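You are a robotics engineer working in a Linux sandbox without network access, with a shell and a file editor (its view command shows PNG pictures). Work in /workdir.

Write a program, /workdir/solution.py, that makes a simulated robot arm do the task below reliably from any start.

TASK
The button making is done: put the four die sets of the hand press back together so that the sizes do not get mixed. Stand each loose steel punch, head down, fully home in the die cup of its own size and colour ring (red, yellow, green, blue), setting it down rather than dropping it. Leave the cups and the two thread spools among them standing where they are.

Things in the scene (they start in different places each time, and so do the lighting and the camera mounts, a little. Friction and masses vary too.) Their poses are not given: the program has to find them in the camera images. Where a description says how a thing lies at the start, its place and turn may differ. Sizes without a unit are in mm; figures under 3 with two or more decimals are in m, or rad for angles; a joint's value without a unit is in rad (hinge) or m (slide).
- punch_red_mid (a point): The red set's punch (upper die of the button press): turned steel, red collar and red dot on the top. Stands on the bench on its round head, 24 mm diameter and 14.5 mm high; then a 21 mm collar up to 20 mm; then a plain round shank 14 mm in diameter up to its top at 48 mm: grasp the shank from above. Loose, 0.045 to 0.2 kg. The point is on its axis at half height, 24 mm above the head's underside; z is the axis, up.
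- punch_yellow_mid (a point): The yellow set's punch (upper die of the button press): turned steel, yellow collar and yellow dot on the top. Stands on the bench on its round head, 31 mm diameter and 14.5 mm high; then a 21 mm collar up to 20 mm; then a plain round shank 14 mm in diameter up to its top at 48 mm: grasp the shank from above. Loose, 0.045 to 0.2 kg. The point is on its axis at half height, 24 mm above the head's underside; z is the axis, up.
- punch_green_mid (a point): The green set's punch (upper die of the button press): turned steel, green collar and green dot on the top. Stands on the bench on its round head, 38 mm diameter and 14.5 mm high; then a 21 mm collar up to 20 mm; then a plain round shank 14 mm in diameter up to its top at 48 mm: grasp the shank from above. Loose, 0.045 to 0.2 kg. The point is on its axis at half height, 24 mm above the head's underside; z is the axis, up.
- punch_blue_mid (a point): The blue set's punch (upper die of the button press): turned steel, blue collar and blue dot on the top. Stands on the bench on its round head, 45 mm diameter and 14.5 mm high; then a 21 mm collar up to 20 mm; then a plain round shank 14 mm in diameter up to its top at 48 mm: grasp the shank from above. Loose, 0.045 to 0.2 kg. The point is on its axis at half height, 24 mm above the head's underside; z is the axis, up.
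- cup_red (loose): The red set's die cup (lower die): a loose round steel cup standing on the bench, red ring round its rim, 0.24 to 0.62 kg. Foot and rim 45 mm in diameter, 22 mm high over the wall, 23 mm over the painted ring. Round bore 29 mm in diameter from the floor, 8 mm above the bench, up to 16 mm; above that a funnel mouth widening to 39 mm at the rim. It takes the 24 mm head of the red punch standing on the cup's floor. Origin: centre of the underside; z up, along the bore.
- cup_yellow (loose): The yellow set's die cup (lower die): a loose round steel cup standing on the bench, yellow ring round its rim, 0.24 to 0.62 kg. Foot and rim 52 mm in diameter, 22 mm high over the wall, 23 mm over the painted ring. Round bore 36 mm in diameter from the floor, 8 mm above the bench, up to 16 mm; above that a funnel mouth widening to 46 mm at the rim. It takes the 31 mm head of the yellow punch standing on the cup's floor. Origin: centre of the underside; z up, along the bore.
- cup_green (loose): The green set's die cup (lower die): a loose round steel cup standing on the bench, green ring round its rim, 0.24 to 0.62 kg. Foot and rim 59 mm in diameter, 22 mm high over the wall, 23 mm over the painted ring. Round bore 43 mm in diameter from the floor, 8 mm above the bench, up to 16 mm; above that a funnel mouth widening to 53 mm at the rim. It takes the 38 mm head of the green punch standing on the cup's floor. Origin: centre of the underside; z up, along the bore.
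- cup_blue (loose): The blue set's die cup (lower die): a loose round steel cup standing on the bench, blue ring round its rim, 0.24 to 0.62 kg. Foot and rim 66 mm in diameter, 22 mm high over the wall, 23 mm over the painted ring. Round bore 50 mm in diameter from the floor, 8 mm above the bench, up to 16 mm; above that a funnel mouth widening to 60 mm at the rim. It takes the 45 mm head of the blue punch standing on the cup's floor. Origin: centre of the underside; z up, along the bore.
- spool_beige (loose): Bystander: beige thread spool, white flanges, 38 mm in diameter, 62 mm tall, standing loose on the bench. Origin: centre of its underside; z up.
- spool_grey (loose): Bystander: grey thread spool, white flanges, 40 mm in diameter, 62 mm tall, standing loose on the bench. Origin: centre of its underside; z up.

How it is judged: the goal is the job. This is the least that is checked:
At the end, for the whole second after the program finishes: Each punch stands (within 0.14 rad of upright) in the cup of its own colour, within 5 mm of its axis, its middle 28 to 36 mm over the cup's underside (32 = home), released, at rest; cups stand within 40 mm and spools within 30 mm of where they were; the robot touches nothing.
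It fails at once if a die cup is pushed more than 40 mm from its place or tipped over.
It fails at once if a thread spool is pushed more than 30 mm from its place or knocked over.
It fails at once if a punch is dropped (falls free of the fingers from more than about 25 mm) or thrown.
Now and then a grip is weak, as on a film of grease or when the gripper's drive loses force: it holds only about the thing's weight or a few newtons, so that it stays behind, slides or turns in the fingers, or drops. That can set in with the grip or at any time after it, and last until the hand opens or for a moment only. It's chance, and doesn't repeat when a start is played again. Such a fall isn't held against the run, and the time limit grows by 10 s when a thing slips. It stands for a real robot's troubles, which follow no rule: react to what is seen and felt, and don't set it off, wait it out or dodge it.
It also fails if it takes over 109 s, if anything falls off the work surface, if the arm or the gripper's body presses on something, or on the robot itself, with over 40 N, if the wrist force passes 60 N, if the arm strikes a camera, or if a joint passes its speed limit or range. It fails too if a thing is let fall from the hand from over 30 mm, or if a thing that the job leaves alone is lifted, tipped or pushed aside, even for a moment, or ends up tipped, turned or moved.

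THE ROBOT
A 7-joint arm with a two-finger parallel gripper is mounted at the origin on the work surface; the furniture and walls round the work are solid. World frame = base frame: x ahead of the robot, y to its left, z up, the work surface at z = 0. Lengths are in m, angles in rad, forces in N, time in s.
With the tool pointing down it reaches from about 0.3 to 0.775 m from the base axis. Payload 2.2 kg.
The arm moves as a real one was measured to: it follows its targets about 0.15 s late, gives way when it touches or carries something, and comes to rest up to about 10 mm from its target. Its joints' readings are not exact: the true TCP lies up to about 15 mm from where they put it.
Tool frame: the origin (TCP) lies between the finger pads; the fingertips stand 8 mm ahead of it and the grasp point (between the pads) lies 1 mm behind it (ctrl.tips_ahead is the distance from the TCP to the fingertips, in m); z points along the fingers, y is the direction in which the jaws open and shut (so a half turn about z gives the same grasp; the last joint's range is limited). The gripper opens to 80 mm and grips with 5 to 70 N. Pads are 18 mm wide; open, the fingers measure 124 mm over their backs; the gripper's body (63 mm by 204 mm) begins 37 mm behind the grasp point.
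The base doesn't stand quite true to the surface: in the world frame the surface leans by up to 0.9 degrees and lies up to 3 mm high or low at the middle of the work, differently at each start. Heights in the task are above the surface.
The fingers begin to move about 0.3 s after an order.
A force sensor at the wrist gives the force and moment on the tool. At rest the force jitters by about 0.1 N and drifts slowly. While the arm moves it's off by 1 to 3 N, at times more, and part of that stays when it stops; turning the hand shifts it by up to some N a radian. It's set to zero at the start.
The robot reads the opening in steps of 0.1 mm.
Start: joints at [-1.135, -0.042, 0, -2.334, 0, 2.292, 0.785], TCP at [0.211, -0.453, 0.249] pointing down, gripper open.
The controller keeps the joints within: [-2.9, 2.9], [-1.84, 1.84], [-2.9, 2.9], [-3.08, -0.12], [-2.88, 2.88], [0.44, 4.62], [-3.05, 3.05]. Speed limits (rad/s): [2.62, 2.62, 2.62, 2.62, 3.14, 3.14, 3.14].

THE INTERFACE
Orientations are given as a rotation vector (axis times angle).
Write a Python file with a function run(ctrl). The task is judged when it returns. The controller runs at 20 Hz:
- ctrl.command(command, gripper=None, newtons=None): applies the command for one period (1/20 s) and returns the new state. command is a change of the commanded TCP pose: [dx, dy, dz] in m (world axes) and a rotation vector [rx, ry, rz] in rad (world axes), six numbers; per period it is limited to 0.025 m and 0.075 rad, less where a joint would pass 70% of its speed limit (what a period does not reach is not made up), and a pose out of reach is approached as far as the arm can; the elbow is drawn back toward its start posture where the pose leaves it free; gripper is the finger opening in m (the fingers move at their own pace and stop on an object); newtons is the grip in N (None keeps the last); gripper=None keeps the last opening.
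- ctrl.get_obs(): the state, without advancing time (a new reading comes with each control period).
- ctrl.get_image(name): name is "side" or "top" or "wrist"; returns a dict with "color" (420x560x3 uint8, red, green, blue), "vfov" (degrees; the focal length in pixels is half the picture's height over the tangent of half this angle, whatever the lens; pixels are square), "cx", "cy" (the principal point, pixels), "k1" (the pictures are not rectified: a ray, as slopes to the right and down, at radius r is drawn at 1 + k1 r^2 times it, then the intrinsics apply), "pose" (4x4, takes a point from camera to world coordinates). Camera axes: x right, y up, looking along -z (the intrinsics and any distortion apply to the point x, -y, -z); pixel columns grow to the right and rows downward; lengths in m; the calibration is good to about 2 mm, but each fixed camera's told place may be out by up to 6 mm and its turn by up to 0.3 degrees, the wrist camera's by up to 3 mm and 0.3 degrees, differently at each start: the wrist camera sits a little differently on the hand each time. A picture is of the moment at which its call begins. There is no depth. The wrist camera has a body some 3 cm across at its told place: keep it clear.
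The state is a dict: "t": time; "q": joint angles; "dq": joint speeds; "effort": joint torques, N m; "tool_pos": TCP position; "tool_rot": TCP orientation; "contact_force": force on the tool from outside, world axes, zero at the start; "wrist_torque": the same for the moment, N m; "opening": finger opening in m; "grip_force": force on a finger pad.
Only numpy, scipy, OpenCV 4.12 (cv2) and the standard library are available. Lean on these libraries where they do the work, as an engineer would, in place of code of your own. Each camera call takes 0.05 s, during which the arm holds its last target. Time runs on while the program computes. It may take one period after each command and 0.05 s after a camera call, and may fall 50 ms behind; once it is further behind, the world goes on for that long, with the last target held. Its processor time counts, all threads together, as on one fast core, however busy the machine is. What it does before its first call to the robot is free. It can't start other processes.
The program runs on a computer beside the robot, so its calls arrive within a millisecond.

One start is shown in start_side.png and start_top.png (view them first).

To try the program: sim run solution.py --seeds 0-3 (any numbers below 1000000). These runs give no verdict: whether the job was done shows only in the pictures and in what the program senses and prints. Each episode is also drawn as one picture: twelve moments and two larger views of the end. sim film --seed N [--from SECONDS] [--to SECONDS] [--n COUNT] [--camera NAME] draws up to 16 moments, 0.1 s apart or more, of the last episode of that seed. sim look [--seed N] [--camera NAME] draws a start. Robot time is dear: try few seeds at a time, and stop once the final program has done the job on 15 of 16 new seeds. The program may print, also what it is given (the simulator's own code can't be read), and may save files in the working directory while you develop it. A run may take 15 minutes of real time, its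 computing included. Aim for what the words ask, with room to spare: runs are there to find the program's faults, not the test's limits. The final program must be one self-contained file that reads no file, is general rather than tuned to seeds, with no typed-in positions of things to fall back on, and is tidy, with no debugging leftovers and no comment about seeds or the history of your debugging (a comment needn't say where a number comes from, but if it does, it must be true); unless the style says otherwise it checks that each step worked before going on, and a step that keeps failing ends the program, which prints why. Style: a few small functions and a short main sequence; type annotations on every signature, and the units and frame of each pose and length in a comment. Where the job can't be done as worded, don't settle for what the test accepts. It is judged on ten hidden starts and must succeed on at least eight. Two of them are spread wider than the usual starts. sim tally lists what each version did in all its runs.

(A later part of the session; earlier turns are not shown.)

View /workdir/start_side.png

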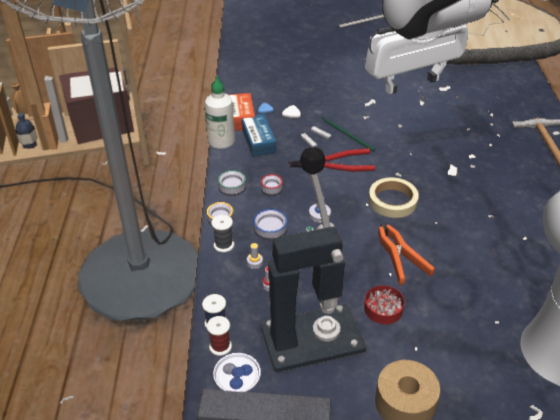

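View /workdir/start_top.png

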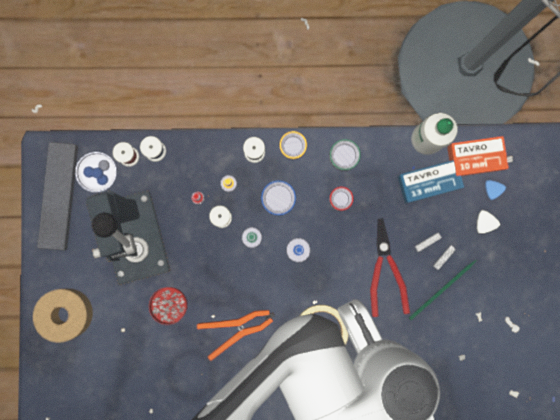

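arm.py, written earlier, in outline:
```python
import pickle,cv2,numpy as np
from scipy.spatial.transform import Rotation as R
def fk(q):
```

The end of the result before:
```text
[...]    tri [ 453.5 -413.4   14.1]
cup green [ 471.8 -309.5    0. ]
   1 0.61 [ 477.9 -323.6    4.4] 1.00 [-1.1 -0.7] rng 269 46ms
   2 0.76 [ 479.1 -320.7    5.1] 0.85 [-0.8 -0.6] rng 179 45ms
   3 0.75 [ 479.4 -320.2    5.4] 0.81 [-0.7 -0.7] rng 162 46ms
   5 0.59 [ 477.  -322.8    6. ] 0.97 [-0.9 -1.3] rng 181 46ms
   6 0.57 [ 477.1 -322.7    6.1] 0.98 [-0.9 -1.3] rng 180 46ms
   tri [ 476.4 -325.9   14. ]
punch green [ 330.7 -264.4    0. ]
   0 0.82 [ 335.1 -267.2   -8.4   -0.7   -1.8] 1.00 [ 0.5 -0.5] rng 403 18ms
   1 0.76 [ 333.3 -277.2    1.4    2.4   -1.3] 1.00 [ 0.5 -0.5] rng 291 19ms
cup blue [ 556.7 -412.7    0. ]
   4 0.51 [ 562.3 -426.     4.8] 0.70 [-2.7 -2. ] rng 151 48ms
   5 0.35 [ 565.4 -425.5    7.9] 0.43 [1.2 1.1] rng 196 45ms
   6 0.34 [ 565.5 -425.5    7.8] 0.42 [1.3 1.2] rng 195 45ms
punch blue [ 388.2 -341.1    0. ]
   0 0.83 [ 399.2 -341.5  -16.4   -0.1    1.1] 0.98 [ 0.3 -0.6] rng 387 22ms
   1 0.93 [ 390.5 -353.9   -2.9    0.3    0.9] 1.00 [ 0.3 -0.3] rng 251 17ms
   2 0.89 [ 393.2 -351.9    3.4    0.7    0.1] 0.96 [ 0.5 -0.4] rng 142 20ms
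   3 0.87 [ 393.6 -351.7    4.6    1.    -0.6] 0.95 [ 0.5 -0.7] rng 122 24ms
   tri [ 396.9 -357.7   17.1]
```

```bash
cd /workdir; cat > solution.py <<'E'
"""Stand each steel punch in the die cup of its own colour.

The top camera maps the bench, the wrist camera guides the last centimetres and
the force sensor ends each set-down. Beside the hand press the hand leans about
its jaw axis, so that the forearm stays clear of the lever.

Lengths are in m, angles in rad, forces in N. Frames (z up in the first two):
  map    the world as the top camera sees it, with the bench at z = 0
  arm    the world as the joint readings and the wrist camera give it
  tool   origin at the TCP, z along the fingers, y across the jaws, x to the camera
A pose is [x, y, z, yaw, lean]: the TCP, the heading of tool x, and the turn about
the jaw axis that raises the camera's side. A thing's place is its underside's centre.
"""
from collections import deque
from dataclasses import dataclass
from typing import Any, Callable

import cv2
import numpy as np
from scipy.ndimage import gaussian_filter1d
from scipy.optimize import least_squares
from scipy.spatial.transform import Rotation

Array = np.ndarray
Picture = dict[str, Any]
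UP = np.array([0.0, 0.0, 1.0])
PERIOD = 0.05  # s

# Sizes in m; heights are above the thing's own underside.
HEAD_RADIUS = {"red": 0.012, "yellow": 0.0155, "green": 0.019, "blue": 0.0225}
CUP_RADIUS = {colour: radius + 0.0105 for colour, radius in HEAD_RADIUS.items()}
HEAD_TOP, PUNCH_TOP, DOT_RADIUS, COLLAR_RADIUS = 0.0145, 0.048, 0.0056, 0.01035
CUP_FLOOR, CUP_TOP = 0.008, 0.023
SPOOL_RADIUS, SPOOL_TOP = 0.020, 0.062
BOTTLE_RADIUS, BOTTLE_CAP, BOTTLE_TOP = 0.028, 0.16, 0.18
KNOB_HEIGHT = 0.37
# The press as columns [x, y, radius, height]; x and y from its lever's knob, along map axes.
PRESS = np.array([[0, 0, 0.020, 0.393], [-0.015, -0.005, 0.012, 0.33], [-0.028, 0.008, 0.032, 0.245],
                  [0.005, 0.026, 0.030, 0.238], [0.040, 0.037, 0.031, 0.238]])
FULL_PAINT = {"red": 130, "yellow": 170, "green": 50, "blue": 90}  # paint() of a painted face, at least

# TCP heights above the punch's underside, and finger openings, in m.
GRASP_HEIGHT, CLOSE_LOOK_HEIGHT, TRAVEL_HEIGHT = 0.037, 0.068, 0.10
CARRY_LIFTS = (0.040, 0.075)  # underside above the bench: clear of cups, clear of spools
OPEN, EMPTY = 0.034, 0.010
GRIP_FORCE, TOUCH_FORCE, BUMP_FORCE = 40.0, 4.0, 14.0
MARGIN, TALL_MARGIN = 0.012, 0.015  # room wanted round everything, and on top of that round tall things
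ATTEMPTS = 5


class StepFailed(Exception):
    """A step did not work; the message says why."""


# ---------------------------------------------------------------- pictures

def focal(pic: Picture) -> float:
    """Focal length in pixels."""
    return pic["color"].shape[0] / 2 / np.tan(np.radians(pic["vfov"] / 2))


def project(pic: Picture, points: Array) -> Array:
    """Pixels [..., 2] of world points [..., 3]."""
    local = (points - pic["pose"][:3, 3]) @ pic["pose"][:3, :3]
    slope = local[..., :2] * [1, -1] / -local[..., 2:]
    bend = 1 + pic["k1"] * np.minimum((slope ** 2).sum(-1, keepdims=True), 2.0)
    return slope * bend * focal(pic) + [pic["cx"], pic["cy"]]


def unproject(pic: Picture, pixel: Array, height: float) -> Array:
    """World [x, y] at which the pixel's ray passes world z = height."""
    matrix = np.array([[focal(pic), 0, pic["cx"]], [0, focal(pic), pic["cy"]], [0, 0, 1]])
    right, down = cv2.undistortPoints(np.float64([[pixel]]), matrix, np.array([pic["k1"], 0, 0, 0])).ravel()
    ray, eye = pic["pose"][:3, :3] @ [right, -down, -1], pic["pose"][:3, 3]
    return (eye + ray * (height - eye[2]) / ray[2])[:2]


def paint(pic: Picture, colour: str) -> Array:
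    """How strongly each pixel shows the colour, in grey levels; about 0 on steel."""
    r, g, b = cv2.split(pic["color"].astype(np.float32))
    if colour == "red":
        return r - g - 1.5 * np.maximum(g - b, 0)
    if colour == "yellow":
        return np.minimum(r, g) - b
    return g - np.maximum(r, (r + b) / 2) if colour == "green" else b - np.maximum(r, (r + g) / 2)


def sample(image: Array, pixels: Array) -> Array:
    """The image's values at pixels [rows, columns, 2]."""
    return cv2.remap(image, pixels.astype(np.float32), None, cv2.INTER_LINEAR, borderMode=cv2.BORDER_REPLICATE)


def band(image: Array, scale: float, inner: float, outer: float) -> Array:
    """Mean of the image over an annulus (radii in m, scale in pixels per m) about every pixel."""
    size = int(outer * scale) + 1
    distance = np.hypot(*np.mgrid[-size:size + 1, -size:size + 1])
    kernel = np.clip(outer * scale - distance + 0.5, 0, 1)
    if inner:
        kernel *= np.clip(distance - inner * scale + 0.5, 0, 1)
    return cv2.filter2D(image, -1, np.float32(kernel / kernel.sum()))


def unit(image: Array) -> Array:
    """The image clipped to 0..1."""
    return np.clip(image, 0, 1)


# ---------------------------------------------------------------- the map, from the top camera

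@dataclass
class Scene:
    """Places [x, y, z] in the map frame; columns are rows of [x, y, radius, height]."""
    cups: dict[str, Array]
    punches: dict[str, Array]
    bystanders: Array  # columns
    shift: Array  # arm frame less map frame, as last measured

    def obstacles(self, colour: str) -> Array:
        """Columns for everything except the punch of this colour."""
        rows = [[*place[:2], CUP_RADIUS[c], CUP_TOP] for c, place in self.cups.items()]
        for c, (x, y, z) in self.punches.items():
            if c != colour:
                rows += [[x, y, HEAD_RADIUS[c], z + HEAD_TOP], [x, y, 0.008, z + PUNCH_TOP]]
        return np.r_[rows, self.bystanders]


def peaks(pic: Picture, score: Array, height: float, least: float) -> list[Array]:
    """Map places under the score's peaks, best first, for a feature at the given height."""
    score, places = cv2.GaussianBlur(score, (0, 0), 0.8), []
    while (best := cv2.minMaxLoc(score))[1] > least:
        places.append(np.r_[unproject(pic, best[3], height), 0.0])
        cv2.circle(score, best[3], 14, 0, -1)
    return places


def best_peak(pic: Picture, score: Array, height: float, name: str) -> Array:
    """Map place of the one thing that the score picks out."""
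    places = peaks(pic, score, height, 0.4)
    if not places:
        raise StepFailed(f"the top camera does not show the {name}")
    return places[0]


def find_set(pic: Picture, colour: str) -> tuple[Array, Array]:
    """Map places of a cup (painted ring round a light disc) and its punch (painted core in a light disc)."""
    scale, rim, head = focal(pic) / (pic["pose"][2, 3] - CUP_TOP), CUP_RADIUS[colour], HEAD_RADIUS[colour]
    grey = pic["color"].min(2).astype(np.float32)
    light, tint = unit((grey - np.median(grey)) / 70), paint(pic, colour) / (0.4 * FULL_PAINT[colour])
    solid = np.maximum(light, unit(tint * 0.7))
    beside = np.maximum(band(tint, scale, 0, rim - 0.007), band(tint, scale, rim + 0.003, rim + 0.007))
    cup = (unit(band(tint, scale, rim - 0.003, rim) - beside)
           * unit(band(light, scale, 0, rim - 0.005) - band(light, scale, rim + 0.002, rim + 0.006)))
    punch = (unit(band(tint, scale, 0, 0.009) - np.maximum(band(tint, scale, 0.013, 0.019), 0))
             * unit(band(solid, scale, head - 0.006, head - 0.001) - band(solid, scale, head + 0.002, head + 0.007)))
    return best_peak(pic, cup, CUP_TOP, f"{colour} cup"), best_peak(pic, punch, 0.02, f"{colour} punch")


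def find_bystanders(pic: Picture, dies: list[Array]) -> Array:
    """Map columns for the spools (white discs), the press (black knob) and the glue bottle (green cap)."""
    spool, knob, cap = focal(pic) / (pic["pose"][2, 3] - np.array([SPOOL_TOP, KNOB_HEIGHT, BOTTLE_CAP]))
    white = unit((pic["color"].min(2).astype(np.float32) - 150) / 50)
    value = pic["color"].max(2).astype(np.float32)
    black = unit((0.75 - value / np.median(value)) / 0.25)
    green = unit(paint(pic, "green") / 30) * (1 - unit((pic["color"][..., 0].astype(np.float32) - 70) / 40))
    spools = peaks(pic, band(white, spool, 0.005, 0.018) - band(white, spool, 0.023, 0.028), SPOOL_TOP, 0.6)
    rows = [[*place[:2], SPOOL_RADIUS, SPOOL_TOP] for place in spools
            if np.linalg.norm(dies - place, axis=1).min() > 0.025]
    presses = peaks(pic, band(black, knob, 0, 0.018) - 0.6 * band(black, knob, 0.022, 0.026), KNOB_HEIGHT, 0.4)
    bottles = peaks(pic, band(green, cap, 0, 0.010) * unit(2 * band(white, cap, 0.015, 0.022)), BOTTLE_CAP, 0.4)
    for x, y, _ in presses[:1]:
        rows += list(PRESS + [x, y, TALL_MARGIN, 0])
    rows += [[x, y, BOTTLE_RADIUS + TALL_MARGIN, BOTTLE_TOP] for x, y, _ in bottles]
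    return np.reshape(rows, (-1, 4))


def survey(pic: Picture) -> Scene:
    """Map the bench from one top picture."""
    cups, punches = {}, {}
    for colour in HEAD_RADIUS:
        cups[colour], punches[colour] = find_set(pic, colour)
    return Scene(cups, punches, find_bystanders(pic, [*cups.values(), *punches.values()]), np.zeros(3))


# ---------------------------------------------------------------- close measurement, from the wrist camera

def circle(centre: Array, radius: float, angles: Array) -> Array:
    """Points of a level circle."""
    return centre + radius * np.c_[np.cos(angles), np.sin(angles), 0 * angles]


def level_view(pic: Picture, image: Array, centre: Array, reach: float) -> tuple[Array, Array]:
    """The image redrawn at 1 mm a pixel on the level plane about centre (arm frame), and each pixel's point."""
    y, x = np.mgrid[-reach:reach:0.001, -reach:reach:0.001]
    points = centre + np.dstack([x, y, 0 * x])
    return sample(image, project(pic, points)), points


def fit_outline(pic: Picture, image: Array, outline: Callable[[Array, float], Array],
                params: Array) -> tuple[Array, Array]:
    """Fit outline(params, outward offset) to the painted edges; gives params and which points found an edge."""
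    for reach in (6, 4, 3):  # pixels
        pixels = project(pic, outline(params, 0.0))
        normals = project(pic, outline(params, 1e-4)) - pixels
        normals /= np.linalg.norm(normals, axis=1, keepdims=True)
        steps = np.arange(-reach, reach + 0.1, 0.25)
        profiles = sample(image, pixels[:, None] + normals[:, None] * steps[:, None])
        fall = -4 * gaussian_filter1d(profiles, 3, axis=1, order=1, mode="nearest")
        peak = fall.max(1)
        weights = np.maximum(fall - 0.6 * peak[:, None], 0) * (abs(steps - steps[fall.argmax(1), None]) < 1.5) + 1e-9
        edges = pixels + normals * (weights @ steps / weights.sum(1))[:, None]
        strong = peak > max(0.3 * np.percentile(peak, 80), 6)
        fit = least_squares(lambda p: ((project(pic, outline(p, 0.0)) - edges) * normals).sum(1) * strong,
                            params, loss="cauchy", f_scale=0.4, x_scale=1e-3, max_nfev=8)
        params = fit.x
    return params, strong & (abs(fit.fun) < 0.9)


def measure_cup(pic: Picture, colour: str, guess: Array) -> Array:
    """Place of the cup (arm frame) from its painted ring, whose size gives the range."""
    image, rim, eye = paint(pic, colour), CUP_RADIUS[colour], pic["pose"][:3, 3]
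    view, points = level_view(pic, unit(image / FULL_PAINT[colour]), guess + CUP_TOP * UP, 0.065)
    sizes = np.linspace(0.88, 1.12, 9)
    scores = np.array([band(view, 1000, r - 0.001, r + 0.001) - band(view, 1000, r - 0.005, r - 0.003)
                       for r in sizes * (rim - 0.0013)])
    size, row, column = np.unravel_index(scores[:, 35:-35, 35:-35].argmax(), scores[:, 35:-35, 35:-35].shape)
    start = eye + (points[row + 35, column + 35] - eye) / sizes[size] - CUP_TOP * UP
    angles = np.linspace(0, 2 * np.pi, 48, endpoint=False)

    def outline(place: Array, out: float) -> Array:
        return np.r_[circle(place + 0.0225 * UP, rim - 0.0024 - out, angles),
                     circle(place + 0.022 * UP, rim - 0.0003 + out, angles)]

    place, found = fit_outline(pic, image, outline, start)
    if found.mean() < 0.3 or np.linalg.norm(place - guess) > 0.045:
        raise StepFailed(f"the wrist camera does not show the {colour} cup")
    return place


def measure_punch(pic: Picture, colour: str, guess: Array, reach: float = 0.03) -> tuple[Array, Array]:
    """Place and axis of an upright punch (arm frame) from the dot on its top and the foot of its collar."""
    image = paint(pic, colour)
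    view, points = level_view(pic, unit(image / FULL_PAINT[colour]), guess + PUNCH_TOP * UP, reach + 0.008)
    score = band(view, 1000, 0, 0.0045) - band(view, 1000, 0.006, 0.008)
    column, row = cv2.minMaxLoc(score)[3]
    toward = pic["pose"][:3, 3] - points[row, column]
    round_dot = np.linspace(0, 2 * np.pi, 32, endpoint=False)
    near_side = np.arctan2(toward[1], toward[0]) + np.linspace(-1.4, 1.4, 24)

    def outline(p: Array, out: float) -> Array:  # p: the dot's centre, then the axis's slope times PUNCH_TOP
        foot = p[:3] - (1 - HEAD_TOP / PUNCH_TOP) * np.r_[p[3:], PUNCH_TOP]
        return np.r_[circle(p[:3], DOT_RADIUS + out, round_dot), circle(foot, COLLAR_RADIUS + out, near_side)]

    params, found = fit_outline(pic, image, outline, np.r_[points[row, column], 0, 0])
    if found[:32].mean() < 0.6 or found[32:].mean() < 0.4:
        raise StepFailed(f"the wrist camera does not show the {colour} punch upright")
    stem = np.r_[params[3:], PUNCH_TOP]
    return params[:3] - stem, stem / np.linalg.norm(stem)


# ---------------------------------------------------------------- planning, in the map frame

def orientation(pose: Array) -> Rotation:
    """Tool orientation of a pose [5] or of poses [n, 5]."""
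    return Rotation.from_euler("ZYX", np.stack([pose[..., 3], -pose[..., 4], np.full(pose.shape[:-1], np.pi)], -1))


def hand_balls() -> Array:
    """Balls [x, y, z, radius] in the tool frame round the open fingers, the gripper's body, wrist and camera."""
    fingers = [[0, side * y, z, 0.012] for side in (-1, 1) for y, z in ((0.021, 0), (0.029, -0.014), (0.029, -0.03))]
    palm = [[x, y, -0.046, 0.009] for x in (-0.025, 0.025) for y in np.linspace(-0.095, 0.095, 9)]
    body = [[0, y, -0.078, 0.036] for y in (-0.072, 0, 0.072)]
    return np.array(fingers + palm + body + [[0.082, 0, -0.084, 0.024], [0, 0, -0.136, 0.05], [0, 0, -0.22, 0.05]])


def forearm_balls(tcp: Array, back: Array) -> tuple[Array, Array]:
    """Balls [n, k, 4] round the forearm with the elbow upright, and the sine of the wrist's bend [n].

    tcp [n, 3] and back [n, 3] (unit vectors against the fingers) are in the map frame.
    """
    upper, fore, shoulder, joint7 = 0.3266, 0.3928, 0.333 * UP, tcp + 0.2112 * back
    wrist = joint7 - 0.088 * joint7 * [1, 1, 0] / np.hypot(joint7[:, :1], joint7[:, 1:2])
    for _ in range(4):
        span = np.linalg.norm(shoulder - wrist, axis=1, keepdims=True)
        inward = (shoulder - wrist) / span
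        above = (UP - inward * inward[:, 2:]) / np.sqrt(1 - inward[:, 2:] ** 2)
        angle = np.arccos(np.clip((fore ** 2 + span ** 2 - upper ** 2) / (2 * fore * span), -1, 1)) + 0.2116
        to_elbow = inward * np.cos(angle) + above * np.sin(angle)
        left = np.cross(to_elbow, back)
        bend = np.linalg.norm(left, axis=1) * np.sign(np.cross(left, inward)[:, 2])
        left /= np.linalg.norm(left, axis=1, keepdims=True)
        wrist = joint7 - 0.088 * np.cross(left, back)
    shape = [(0, 0, 0.055), (0.078, 0, 0.057), (0.083, 0.055, 0.047), (0.075, 0.11, 0.047), (0.055, 0.16, 0.052),
             (0.015, 0.21, 0.062)]  # along joint 6's axis, toward the elbow, radius
    return np.stack([np.c_[wrist + a * left + b * to_elbow, np.full(len(tcp), r)] for a, b, r in shape], 1), bend


def crowding(poses: Array, columns: Array, load_radius: float = 0.0) -> Array:
    """Penalty [...] for poses [..., 5]: 0 with MARGIN all round and a well bent wrist, 1 at a touch, then more."""
    flat, hand = poses.reshape(-1, 5), hand_balls()
    turn = orientation(flat).as_matrix()
    centres = flat[:, None, :3] + hand[:, :3] @ turn.transpose(0, 2, 1)
    forearm, bend = forearm_balls(flat[:, :3], -turn[:, :, 2])
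    balls = np.float32(np.hstack([np.dstack([centres, np.tile(hand[:, 3], (len(flat), 1))]), forearm]))
    gap = np.full(len(flat), MARGIN)
    for x, y, radius, height in columns.astype(np.float32):
        near = np.hypot(flat[:, 0] - x, flat[:, 1] - y) < (0.3 if height > 0.1 else 0.15)
        b = balls[near]
        beside, over = np.hypot(b[..., 0] - x, b[..., 1] - y) - radius, b[..., 2] - height
        gaps = np.hypot(np.maximum(beside, 0), np.maximum(over, 0)) + np.minimum(np.maximum(beside, over), 0) - b[..., 3]
        gap[near] = np.minimum(gap[near], gaps.min(1))
        if load_radius:
            beside = np.hypot(flat[:, 0] - x, flat[:, 1] - y) - radius - load_radius
            gap = np.minimum(gap, np.maximum(beside, flat[:, 2] - GRASP_HEIGHT - height))
    return ((1 - gap / MARGIN) ** 2 + (np.maximum(0.3 - bend, 0) / 0.1) ** 2).reshape(poses.shape[:-1])


def choose_stances(punch: Array, cup: Array, columns: Array, yaw_now: float) -> tuple[Array, Array]:
    """[yaw, lean] for the pick and for the set-down: one lean, room all the way down, little turning."""
    leans, yaws = np.radians([0, 8, 16, 24, 32]), np.radians(np.arange(-105, 136, 15))
    costs = []
    for place in (punch, cup + CUP_FLOOR * UP):
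        heights = (place[2] + GRASP_HEIGHT, CLOSE_LOOK_HEIGHT, TRAVEL_HEIGHT)
        poses = np.array([[[[*place[:2], z, yaw, lean] for z in heights] for yaw in yaws] for lean in leans])
        costs.append(crowding(poses, columns).max(2))
    turning = abs(yaws - yaw_now)[:, None] + abs(yaws[:, None] - yaws)
    total = costs[0][:, :, None] + costs[1][:, None, :] + 0.02 * turning + 0.3 * leans[:, None, None]
    lean, pick, place = np.unravel_index(total.argmin(), total.shape)
    return np.array([yaws[pick], leans[lean]]), np.array([yaws[place], leans[lean]])


def curve(start: Array, control: Array, end: Array, share: Array) -> Array:
    """Poses along a quadratic Bezier curve."""
    return (1 - share) ** 2 * start + 2 * share * (1 - share) * control + share ** 2 * end


def choose_route(start: Array, end: Array, columns: Array, load_radius: float = 0.0) -> tuple[Array, float]:
    """Control pose of the roomiest short curve between two poses, and its penalty."""
    offsets = [[0, 0]] + [r * np.array([np.cos(a), np.sin(a)]) for r in (0.05, 0.11, 0.18) for a in np.arange(8) * np.pi / 4]
    controls = np.tile((start + end) / 2, (len(offsets), 1))
    controls[:, :2] += offsets
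    paths = curve(start, controls[:, None], end, np.linspace(0, 1, 22)[1:-1, None])
    penalty = crowding(paths, columns, load_radius)
    total = penalty.max(1) + penalty.mean(1) + np.linalg.norm(offsets, axis=1)
    return controls[total.argmin()], float(total.min())


# ---------------------------------------------------------------- motion, in the arm frame

class Arm:
    """Drives the TCP along smooth paths and trims out the arm's standing error."""

    def __init__(self, ctrl: Any) -> None:
        self.ctrl, self.obs = ctrl, ctrl.get_obs()
        self.sent = self.obs["tool_pos"].copy(), self.turn()
        self.pose = np.r_[self.obs["tool_pos"], self.turn().as_euler("ZYX")[0], 0.0]  # where the TCP should be
        self.history = deque([self.pose] * 4, maxlen=4)  # the arm follows three periods late
        self.trim = np.zeros(6)  # added to the pose: position, rotation vector
        self.holding = False

    def turn(self) -> Rotation:
        """Measured tool orientation."""
        return Rotation.from_rotvec(self.obs["tool_rot"])

    def step(self, pose: Array, trimming: bool = True, **grip: float) -> None:
        """Aim at the pose for one period."""
        self.pose = pose
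        self.history.append(pose)
        position, turn = pose[:3] + self.trim[:3], Rotation.from_rotvec(self.trim[3:]) * orientation(pose)
        self.obs = self.ctrl.command(np.r_[position - self.sent[0], (turn * self.sent[1].inv()).as_rotvec()], **grip)
        self.sent, due = (position, turn), self.history[0]
        if trimming and np.linalg.norm((pose - due) * [1, 1, 1, 0.2, 0.2]) < 0.015:
            error = np.r_[due[:3] - self.obs["tool_pos"], (orientation(due) * self.turn().inv()).as_rotvec()]
            self.trim += 0.13 * error
        if self.holding and self.obs["opening"] < EMPTY:
            self.holding = False
            raise StepFailed("the punch slipped out of the fingers")

    def move(self, end: Array, speed: float, control: Array | None = None) -> None:
        """Move to a pose at a peak speed in m/s, straight or on a curve; back off from anything hit."""
        start, rest = self.pose, self.obs["contact_force"]
        control = (start + end) / 2 if control is None else control
        legs = abs(control - start) + abs(end - control)
        seconds = max(1.5 * np.linalg.norm(legs[:3]) / speed, 1.5 * legs[3] / 1.2, 1.5 * legs[4] / 0.6,
                      np.sqrt(6 * np.linalg.norm(legs[:3]) / 1.2), 0.15)
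        for t in np.linspace(0, 1, int(seconds / PERIOD) + 2)[1:]:
            self.step(curve(start, control, end, t * t * (3 - 2 * t)))
            if np.linalg.norm(self.obs["contact_force"] - rest) > BUMP_FORCE:
                self.step(self.history[0], trimming=False)
                raise StepFailed("the hand bumped into something")

    def move_to(self, position: Array, speed: float = 0.2, tolerance: float = 0.003) -> None:
        """Move the TCP straight to a position and wait until it stands there."""
        self.move(np.r_[position, self.pose[3:]], speed)
        self.settle(tolerance)

    def settle(self, tolerance: float) -> None:
        """Wait, for at most 1.5 s, until the TCP stands within the tolerance of its pose."""
        for _ in range(30):
            before = self.obs["tool_pos"]
            self.step(self.pose)
            if (np.linalg.norm(self.obs["tool_pos"] - self.pose[:3]) < tolerance
                    and np.linalg.norm(self.obs["tool_pos"] - before) < 0.0005):
                return

    def lower(self, depth: float) -> None:
        """Descend slowly until something bears on the hand, by depth at most."""
        rest, lowest = self.obs["contact_force"][2], self.pose[2] - depth
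        while self.obs["tool_pos"][2] > lowest and self.pose[2] > lowest - 0.008:
            self.step(self.pose - [0, 0, 0.025 * PERIOD, 0, 0], trimming=abs(self.obs["contact_force"][2] - rest) < 2)
            if self.obs["contact_force"][2] - rest > TOUCH_FORCE:
                break
        self.pose = np.r_[self.pose[:2], self.obs["tool_pos"][2] - 0.001, self.pose[3:]]

    def fingers(self, opening: float) -> None:
        """Open or shut the fingers and wait until they stop."""
        self.holding = False
        for count in range(30):
            before = self.obs["opening"]
            self.step(self.pose, trimming=False, gripper=opening, newtons=GRIP_FORCE)
            if abs(self.obs["opening"] - opening) < 0.003 or count > 8 and abs(self.obs["opening"] - before) < 0.0002:
                return

    def look(self) -> Picture:
        """A wrist picture, with self.obs of the same moment."""
        self.obs = self.ctrl.get_obs()
        return self.ctrl.get_image("wrist")


# ---------------------------------------------------------------- the job

def travel(arm: Arm, scene: Scene, end: Array, columns: Array) -> None:
    """Take the empty hand to a pose in the map frame."""
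    shift = np.r_[scene.shift, 0, 0]
    if arm.pose[2] < TRAVEL_HEIGHT + shift[2] - 0.01:
        arm.move(np.r_[arm.pose[:2], TRAVEL_HEIGHT + shift[2], arm.pose[3:]], 0.2)
    control, _ = choose_route(arm.pose - shift, end, columns)
    arm.step(arm.pose, gripper=OPEN)
    arm.move(end + shift, 0.4, control + shift)
    arm.settle(0.006)


def pick(arm: Arm, scene: Scene, colour: str) -> Array:
    """Grasp the punch under the hand by its shank; gives its place in the tool frame."""
    place, _ = measure_punch(arm.look(), colour, scene.punches[colour] + scene.shift)
    arm.move_to(place + CLOSE_LOOK_HEIGHT * UP, tolerance=0.002)
    place, axis = measure_punch(arm.look(), colour, place, 0.01)
    scene.shift = place - scene.punches[colour]
    arm.move_to(place + GRASP_HEIGHT * axis, 0.1, 0.0012)
    arm.fingers(0.0)
    if not EMPTY < arm.obs["opening"] < 0.017:
        raise StepFailed(f"the fingers stopped at {1000 * arm.obs['opening']:.1f} mm, not on the shank")
    arm.holding = True
    return in_hand(arm, arm.look(), colour, arm.turn().inv().apply(place - arm.obs["tool_pos"]))


def in_hand(arm: Arm, pic: Picture, colour: str, guess: Array) -> Array:
    """Place of the held punch in the tool frame, as is the guess."""
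    place, _ = measure_punch(pic, colour, arm.obs["tool_pos"] + arm.turn().apply(guess), 0.015)
    return arm.turn().inv().apply(place - arm.obs["tool_pos"])


def carry(arm: Arm, scene: Scene, colour: str, stance: Array, held: Array) -> Array:
    """Carry the punch over its cup, low if there is a way; gives its place in the tool frame."""
    shift, columns, routes = np.r_[scene.shift, 0, 0], scene.obstacles(colour), []
    for lift in CARRY_LIFTS:
        start = np.r_[(arm.pose - shift)[:2], lift + GRASP_HEIGHT, arm.pose[3:]]
        end = np.r_[scene.cups[colour][:2], lift + GRASP_HEIGHT, stance]
        control, penalty = choose_route(start, end, columns, HEAD_RADIUS[colour])
        routes.append((penalty + 10 * lift, start + shift, control + shift, end + shift))
    _, start, control, end = min(routes, key=lambda route: route[0])
    arm.move_to(start[:3], 0.12, 0.005)
    now = in_hand(arm, arm.look(), colour, held)
    if np.linalg.norm(now - held) > 0.005:
        raise StepFailed("the punch slides in the fingers")
    arm.move(end, 0.2, control)
    arm.settle(0.005)
    return now


def seat(arm: Arm, scene: Scene, colour: str, held: Array) -> Array:
    """Line the punch up with its cup, set it down and let go; gives the cup's place in the arm frame."""
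    cup = scene.cups[colour] + scene.shift
    for _ in range(4):
        pic = arm.look()
        held, cup = in_hand(arm, pic, colour, held), measure_cup(pic, colour, cup)
        miss = cup + (CUP_TOP + 0.005) * UP - arm.obs["tool_pos"] - arm.turn().apply(held)
        if np.hypot(*miss[:2]) < 0.0015 and abs(miss[2]) < 0.004:
            break
        arm.move_to(arm.obs["tool_pos"] + miss, 0.12, 0.001)
    scene.shift = cup - scene.cups[colour]
    arm.pose = np.r_[(arm.obs["tool_pos"] + miss)[:2], arm.pose[2:]]
    arm.lower(CUP_TOP + 0.005 - miss[2] - CUP_FLOOR + 0.004)
    arm.fingers(OPEN)
    scene.punches[colour] = scene.cups[colour] + CUP_FLOOR * UP
    return cup


def check_seated(arm: Arm, colour: str, cup: Array) -> None:
    """Rise, and see that the punch stands upright on the floor of the cup (place in the arm frame)."""
    arm.move_to(np.r_[arm.pose[:2], cup[2] + 0.085], tolerance=0.005)
    pic = arm.look()
    cup = measure_cup(pic, colour, cup)
    place, axis = measure_punch(pic, colour, cup + CUP_FLOOR * UP, 0.015)
    off, tilt = place - cup - CUP_FLOOR * UP, np.arccos(axis[2])
    report = f"{1000 * np.hypot(*off[:2]):.1f} mm off the axis, {1000 * off[2]:+.1f} mm high, tilted {tilt:.2f} rad"
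    if np.hypot(*off[:2]) > 0.0045 or abs(off[2]) > 0.004 or tilt > 0.1:
        raise StepFailed(f"the punch is not home: {report}")
    print(f"{colour}: home at {arm.obs['t']:.0f} s, {report}")


def fit_set(arm: Arm, scene: Scene, colour: str) -> None:
    """One try at putting a punch into its cup."""
    columns = scene.obstacles(colour)
    at_punch, at_cup = choose_stances(scene.punches[colour], scene.cups[colour], columns, arm.pose[3])
    travel(arm, scene, np.r_[scene.punches[colour][:2], TRAVEL_HEIGHT, at_punch], columns)
    held = pick(arm, scene, colour)
    held = carry(arm, scene, colour, at_cup, held)
    check_seated(arm, colour, seat(arm, scene, colour, held))


def run(ctrl: Any) -> None:
    """Put the four die sets together."""
    arm = Arm(ctrl)
    scene = survey(ctrl.get_image("top"))
    for colour in sorted(HEAD_RADIUS, key=lambda c: scene.punches[c][1]):
        try:
            fit_set(arm, scene, colour)
        except StepFailed as why:
            print(f"{colour}: {why}")
            for _ in range(10):
                arm.ctrl.command(np.zeros(6))
                arm.look()
            return
E
cat > t5.py <<'E'
from solution import *
import solution as S,pickle,time,sys
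from arm import fk
np.set_printoptions(precision=3,suppress=True)
def gaps(pose,cols):
    S.MARGIN=.05;g=(1-np.sqrt(crowding(pose,cols)))*.05;S.MARGIN=.012;return g
base=pickle.load(open('d/s_00.pkl','rb'))['top']
# check forearm model against FK
log,ims=pickle.load(open('d/p1.pkl','rb'))
for n,im,o in ims[::3]:
    F=fk(o['q']);b,bend=forearm_balls(o['tool_pos'][None],-Rotation.from_rotvec(o['tool_rot']).as_matrix()[None,:,2])
    print(b[0,3,:3]-(F[4]@[0,.075,-.11,1])[:3],bend,np.sin(o['q'][5]),o['q'][2])
for s in range(48):
    im=dict(base,color=cv2.imread(f'tops/{s}.png')[:,:,::-1].copy())
    t=time.time();sc=survey(im);t1=time.time()-t
    tall=sc.bystanders[sc.bystanders[:,3]>.1];out=[]
    pose=np.array([.21,-.45,.25,-1.13,0])
    for c in sorted(HEAD_RADIUS,key=lambda c:sc.punches[c][1]):
        cols=sc.obstacles(c);t=time.time()
        a,b=choose_stances(sc.punches[c],sc.cups[c],cols,pose[3]);t2=time.time()-t
        P=np.array([[*p[:2],z,*st] for p,st,z0 in((sc.punches[c],a,.037),(sc.cups[c],b,.045)) for z in (z0,.068,.1)])
        t=time.time();r0=choose_route(pose,P[2],cols)[1];t3=time.time()-t
        r=[choose_route(np.r_[P[0,:2],l+.037,a],np.r_[P[3,:2],l+.037,b],cols,HEAD_RADIUS[c])[1] for l in CARRY_LIFTS]
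        out.append('%s %4.0f %4.0f L%2.0f p%.1f r%.1f c%.1f/%.1f'%(c[0],np.degrees(a[0]),np.degrees(b[0]),np.degrees(a[1]),crowding(P,cols).max(),r0,*r))
        pose=P[5];sc.punches[c]=sc.cups[c]+CUP_FLOOR*UP
    print(s,len(sc.bystanders)-len(tall),len(tall),tall[0,:2],' | '.join(out))
print(t1,t2,t3)
E
python3 t5.py
```

```text
[-0.  0. -0.] [0.751] 0.7507691253211325 7.707924657875122e-05
[0.003 0.002 0.   ] [0.693] 0.6929720225350772 0.167195467847243
[0.006 0.003 0.   ] [0.488] 0.48800448268457075 0.09352977718005331
[0.008 0.005 0.   ] [0.577] 0.5788074898022807 0.12067368389992719
[ 0.006  0.004 -0.   ] [0.576] 0.5771077823725396 0.08655714037103578
0 6 6 [ 0.418 -0.078] g    0   60 L32 p0.0 r0.1 c0.1/0.0 | y   60   60 L 8 p0.0 r0.0 c0.0/0.0 | r   60   60 L16 p0.0 r0.0 c0.0/0.0 | b   75   75 L16 p0.0 r0.0 c0.0/0.0
1 5 6 [ 0.456 -0.085] r   45   90 L32 p0.2 r0.0 c0.1/0.0 | y   90   90 L32 p0.0 r0.0 c0.0/0.0 | b   90   90 L 0 p0.0 r0.0 c0.0/0.0 | g   90   90 L 8 p0.0 r0.0 c0.0/0.0
2 6 6 [ 0.425 -0.07 ] b    0   60 L24 p0.0 r0.0 c0.1/0.0 | y   60   60 L 0 p0.0 r0.0 c0.0/0.0 | g   75   75 L16 p0.0 r0.0 c0.2/0.0 | r   45   60 L32 p0.2 r0.0 c0.1/0.0
3 5 6 [ 0.45  -0.101] b    0   45 L32 p0.0 r0.0 c0.1/0.0 | g   45   60 L 8 p0.0 r0.0 c0.0/0.0 | r   60   60 L 0 p0.0 r0.0 c0.0/0.0 | y  135   90 L32 p0.8 r0.0 c0.1/0.1
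4 5 6 [ 0.425 -0.086] g  -60  -60 L 0 p0.0 r0.0 c0.0/0.0 | y   30   45 L24 p0.0 r0.2 c0.0/0.0 | b   30    0 L24 p0.0 r0.0 c0.0/0.0 | r  105  105 L32 p16.3 r2.4 c7.9/1.0
5 5 6 [ 0.442 -0.097] y  -45   45 L32 p0.3 r4.4 c0.6/0.7 | r   45   45 L 0 p0.0 r0.0 c0.0/0.0 | b   75   75 L16 p0.0 r0.0 c0.0/0.0 | g   30   60 L24 p0.0 r0.0 c0.2/0.0
6 6 6 [ 0.458 -0.093] b  -60  -60 L 0 p0.0 r0.0 c0.0/0.0 | g   30   75 L32 p4.7 r0.7 c1.6/0.3 | y  120  120 L32 p0.0 r0.3 c0.1/0.0 | r   90  135 L24 p0.1 r0.0 c0.0/0.0
7 5 6 [ 0.453 -0.076] y  -60  -45 L 0 p0.0 r0.0 c0.0/0.0 | b  -45  -45 L 0 p0.0 r0.0 c0.0/0.0 | r   60   75 L32 p4.9 r0.0 c0.3/0.5 | g   75   90 L32 p0.1 r0.7 c0.0/0.0
8 5 6 [ 0.418 -0.065] r  -60  -60 L 0 p0.0 r0.0 c0.0/0.0 | y   15   30 L24 p0.0 r0.0 c0.0/0.0 | b   45   45 L 8 p0.0 r0.1 c0.0/0.0 | g   75   75 L24 p0.0 r0.0 c0.0/0.0
9 5 6 [ 0.453 -0.11 ] g  -60  -60 L 0 p0.0 r0.0 c0.0/0.0 | b   15   60 L24 p0.0 r0.2 c0.0/0.0 | r   60    0 L24 p0.0 r0.0 c0.0/0.0 | y   45   45 L32 p9.4 r1.3 c1.8/1.9
10 6 6 [ 0.422 -0.055] r  -60  -60 L 0 p0.0 r0.0 c0.0/0.0 | y    0   75 L 8 p0.0 r0.0 c0.0/0.0 | b   75   75 L 0 p0.0 r0.0 c0.0/0.0 | g   60   60 L32 p0.0 r0.0 c0.1/0.0
11 5 6 [ 0.413 -0.066] y   15   45 L16 p0.0 r0.0 c0.1/0.0 | r   45   45 L32 p0.0 r0.0 c0.1/0.0 | b   45   45 L 0 p0.0 r0.0 c0.0/0.0 | g   45   45 L 8 p0.0 r0.0 c0.0/0.0
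12 5 6 [ 0.453 -0.093] b    0   60 L32 p0.0 r0.1 c0.1/0.0 | g   60   60 L 0 p0.0 r0.0 c0.0/0.0 | r  105  105 L24 p0.0 r0.0 c0.0/0.0 | y  105  105 L24 p0.0 r0.0 c0.0/0.0
13 5 6 [ 0.454 -0.099] b -105 -105 L16 p0.0 r0.0 c0.0/0.0 | r -105   60 L24 p0.0 r0.0 c1.5/0.5 | g   60   60 L 8 p0.0 r0.0 c0.0/0.0 | y   60   60 L16 p0.0 r0.0 c0.0/0.0
14 6 6 [ 0.41  -0.061] g  -60  -60 L 0 p0.0 r0.0 c0.0/0.0 | b  -60  -60 L 0 p0.0 r0.0 c0.0/0.0 | y   45   60 L32 p1.6 r0.2 c0.1/0.1 | r   75   75 L32 p0.6 r0.2 c0.1/0.0
15 5 6 [ 0.447 -0.099] r  -60  -60 L 0 p0.0 r0.0 c0.0/0.0 | y    0   75 L32 p15.0 r0.3 c3.0/3.0 | g   90   75 L24 p0.0 r4.3 c0.0/0.0 | b   30   30 L32 p0.5 r0.0 c0.1/0.1
16 5 6 [ 0.451 -0.104] b  -45   75 L32 p0.0 r4.0 c0.6/0.7 | y   45   45 L32 p0.1 r0.0 c0.1/0.0 | r   60   60 L16 p0.0 r0.0 c0.0/0.0 | g   90   90 L16 p0.0 r0.0 c0.0/0.0
17 6 6 [ 0.453 -0.095] g  -45   75 L32 p7.6 r5.7 c1.0/0.8 | y   75   75 L 0 p0.0 r0.8 c0.0/0.0 | r   75   75 L16 p0.0 r0.0 c0.0/0.0 | b   75   75 L16 p0.0 r0.0 c0.0/0.0
18 5 6 [ 0.444 -0.107] g  -60  -60 L 0 p0.0 r0.0 c0.0/0.0 | y  105   90 L32 p0.0 r0.0 c0.0/0.0 | r   90   75 L32 p10.9 r0.0 c3.7/1.9 | b   90   90 L32 p4.9 r2.6 c0.5/0.2
19 5 6 [ 0.442 -0.095] b  -60  -60 L 0 p0.0 r0.0 c0.1/0.0 | y  -60  -60 L 0 p0.0 r0.0 c0.0/0.0 | g   45   45 L32 p0.3 r0.1 c0.3/0.1 | r   75   75 L24 p0.0 r0.0 c0.0/0.0
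20 6 6 [ 0.417 -0.058] g   30   60 L24 p0.0 r0.0 c0.0/0.0 | y   60   60 L 0 p0.0 r0.0 c0.1/0.0 | b   60   60 L 0 p0.0 r0.0 c0.0/0.0 | r   60   60 L16 p0.0 r0.0 c0.0/0.0
21 5 6 [ 0.438 -0.089] y   60   60 L 8 p0.0 r0.0 c0.0/0.0 | r   60   75 L32 p7.8 r0.0 c1.2/0.1 | g   75   75 L16 p0.0 r0.6 c0.0/0.0 | b   75   75 L32 p0.0 r0.0 c0.0/0.0
22 5 6 [ 0.436 -0.101] g  -60  -60 L 0 p0.0 r0.0 c0.0/0.0 | r   45   90 L32 p5.7 r0.1 c0.1/0.0 | y   75   45 L32 p6.0 r0.1 c0.3/0.2 | b   45   45 L16 p0.0 r0.6 c0.0/0.0
23 5 6 [ 0.458 -0.085] b    0   75 L32 p3.3 r0.2 c0.2/0.2 | r   75   75 L16 p0.0 r0.3 c0.0/0.0 | y   75   75 L 8 p0.0 r0.0 c0.0/0.0 | g   30 -105 L24 p0.0 r0.0 c1.3/1.7
24 5 6 [ 0.455 -0.104] y   15   30 L 8 p0.0 r0.0 c0.0/0.0 | b   30   30 L24 p0.0 r0.0 c0.0/0.0 | r   90   90 L24 p0.0 r0.0 c0.1/0.0 | g   75   60 L32 p2.7 r0.1 c0.3/0.2
25 7 6 [ 0.456 -0.088] y  -60  -60 L 0 p0.0 r0.0 c0.0/0.0 | r  -60  -60 L 0 p0.0 r0.0 c0.1/0.0 | b   15   60 L32 p0.0 r0.5 c0.0/0.0 | g   60  -15 L16 p0.0 r0.0 c0.1/0.0
26 5 6 [ 0.442 -0.092] b   15   45 L24 p0.0 r0.0 c0.0/0.0 | r   45   45 L16 p0.0 r0.0 c0.0/0.0 | y   45   45 L24 p0.0 r0.0 c0.0/0.0 | g   45   30 L32 p1.9 r0.1 c0.1/0.1
27 5 6 [ 0.44  -0.058] r   15   60 L16 p0.0 r0.0 c0.1/0.0 | y   60   60 L 0 p0.0 r0.0 c0.0/0.0 | g   90   75 L24 p0.0 r0.0 c0.0/0.0 | b   75   90 L32 p1.4 r0.0 c1.0/0.0
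28 5 6 [ 0.424 -0.046] y  -60  -60 L 0 p0.1 r0.0 c0.0/0.0 | g   15  105 L32 p0.5 r0.5 c0.7/0.0 | b  105  105 L 0 p0.0 r0.0 c0.0/0.0 | r  135  120 L32 p0.0 r0.0 c0.0/0.0
29 6 6 [ 0.435 -0.098] g -105 -105 L16 p0.0 r0.0 c0.2/0.0 | r -105   60 L 8 p0.0 r0.0 c0.2/0.0 | b   60   60 L 0 p0.0 r0.0 c0.0/0.0 | y   30   45 L32 p11.7 r0.0 c2.9/3.6
30 5 6 [ 0.442 -0.076] r  -45   75 L32 p2.6 r3.5 c0.5/0.6 | g   90   90 L 0 p0.0 r0.2 c0.0/0.0 | b   90   90 L 8 p0.0 r0.0 c0.0/0.0 | y   90   90 L16 p0.0 r0.0 c0.1/0.0
31 5 6 [ 0.433 -0.065] y  -60  -60 L 0 p0.0 r0.0 c0.0/0.0 | r  -60  -60 L 0 p0.0 r0.0 c0.0/0.0 | b   45   75 L16 p0.0 r0.1 c0.0/0.0 | g   75   75 L32 p6.0 r1.0 c0.7/0.7
32 5 6 [ 0.442 -0.089] b  -60  -60 L 0 p0.0 r0.0 c0.0/0.0 | g   45   75 L32 p8.6 r0.1 c1.3/1.5 | r   75   75 L16 p0.0 r2.4 c0.0/0.0 | y   75   75 L16 p0.0 r0.0 c0.0/0.0
33 5 6 [ 0.43  -0.105] y  -60  -60 L 0 p0.0 r0.0 c0.0/0.0 | r   45   45 L16 p0.0 r0.0 c0.0/0.0 | g   45   75 L32 p1.5 r0.0 c0.1/0.0 | b   75   75 L 8 p0.0 r0.1 c0.0/0.0
34 5 6 [ 0.422 -0.063] y  -60  -60 L 0 p0.0 r0.0 c0.0/0.0 | r  -60   60 L 8 p0.0 r0.0 c0.0/0.0 | b   45   45 L16 p0.0 r0.0 c0.1/0.0 | g   75  135 L32 p0.0 r0.0 c0.1/0.0
35 5 6 [ 0.445 -0.092] g  -60  -60 L 0 p0.0 r0.0 c0.0/0.0 | y  -60  -60 L 0 p0.0 r0.0 c0.0/0.0 | b  105  105 L24 p0.0 r0.0 c0.0/0.0 | r   90   90 L32 p0.6 r0.0 c0.1/0.0
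36 6 6 [ 0.435 -0.107] y   30   45 L32 p0.0 r0.0 c0.5/0.0 | b   45   45 L 0 p0.0 r0.1 c0.0/0.0 | g   90   15 L32 p0.9 r0.1 c0.1/0.1 | r   75   75 L32 p6.2 r0.2 c0.4/0.3
37 6 6 [ 0.442 -0.101] b   90   90 L32 p0.0 r0.0 c0.2/0.0 | g   90   90 L 0 p0.0 r0.0 c0.0/0.0 | r   90   90 L24 p0.0 r0.0 c0.0/0.0 | y   90   90 L16 p0.0 r0.0 c0.0/0.0
38 6 6 [ 0.436 -0.1  ] y    0   90 L32 p0.5 r0.1 c0.0/0.0 | r   75   75 L32 p7.2 r0.0 c0.6/0.3 | g   75   75 L 0 p0.0 r1.3 c0.0/0.0 | b   75   75 L16 p0.0 r0.0 c0.1/0.0
39 5 6 [ 0.453 -0.105] r  -60  -60 L 0 p0.0 r0.0 c0.0/0.0 | g   30   45 L16 p0.0 r0.0 c0.0/0.0 | b   90   90 L 8 p0.0 r0.1 c0.1/0.0 | y   75   75 L32 p25.0 r9.1 c12.1/13.2
40 6 6 [ 0.447 -0.107] y  -60  -60 L 0 p0.0 r0.0 c0.0/0.0 | r   30   30 L 8 p0.0 r0.0 c0.0/0.0 | b  135  120 L32 p0.2 r0.0 c0.2/0.0 | g   75   75 L32 p3.9 r0.1 c0.3/0.4
41 6 6 [ 0.414 -0.063] r  -60  -60 L 0 p0.0 r0.0 c0.0/0.0 | g   15   45 L24 p0.0 r0.1 c0.0/0.0 | y    0   75 L32 p0.3 r0.0 c0.0/0.0 | b   75   75 L 8 p0.0 r0.1 c0.0/0.0
42 5 6 [ 0.439 -0.092] r  -30  -30 L 0 p0.0 r0.0 c0.0/0.0 | y  -30  -30 L 0 p0.0 r0.0 c0.0/0.0 | b   60   90 L24 p0.0 r0.0 c0.0/0.0 | g   75   75 L32 p25.2 r13.2 c7.2/8.2
43 6 6 [ 0.449 -0.099] r  -60  -60 L 0 p0.1 r0.0 c0.0/0.0 | y   15   90 L32 p1.8 r0.8 c0.1/0.1 | g   90   90 L16 p0.0 r0.2 c0.0/0.0 | b   75   75 L24 p0.0 r0.0 c0.0/0.0
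44 6 6 [ 0.445 -0.104] b    0   60 L24 p0.0 r0.0 c0.2/0.0 | g   60   60 L16 p0.0 r0.0 c0.0/0.0 | r   60   75 L32 p10.4 r0.0 c2.6/0.2 | y   45   45 L 0 p0.0 r1.7 c0.0/0.0
45 5 6 [ 0.434 -0.092] b    0   75 L32 p4.5 r0.2 c0.4/0.1 | g   75   75 L16 p0.0 r0.2 c0.0/0.0 | y   75   75 L 8 p0.0 r0.0 c0.0/0.0 | r   75   90 L32 p0.0 r0.0 c0.0/0.0
46 5 6 [ 0.437 -0.076] b  -60  -60 L 0 p0.0 r0.0 c0.0/0.0 | y   15   60 L32 p0.0 r0.7 c0.1/0.0 | g   60   60 L 8 p0.0 r0.0 c0.0/0.0 | r   60   60 L24 p0.0 r0.0 c0.0/0.0
47 5 6 [ 0.424 -0.066] y  -75  -75 L 0 p0.0 r0.0 c0.1/0.0 | g  -75   45 L 8 p0.0 r0.0 c0.0/0.0 | b   45   45 L 0 p0.0 r0.0 c0.0/0.0 | r   45   45 L24 p0.0 r0.0 c0.0/0.0
0.3901958465576172 0.006289243698120117 0.0047626495361328125
```

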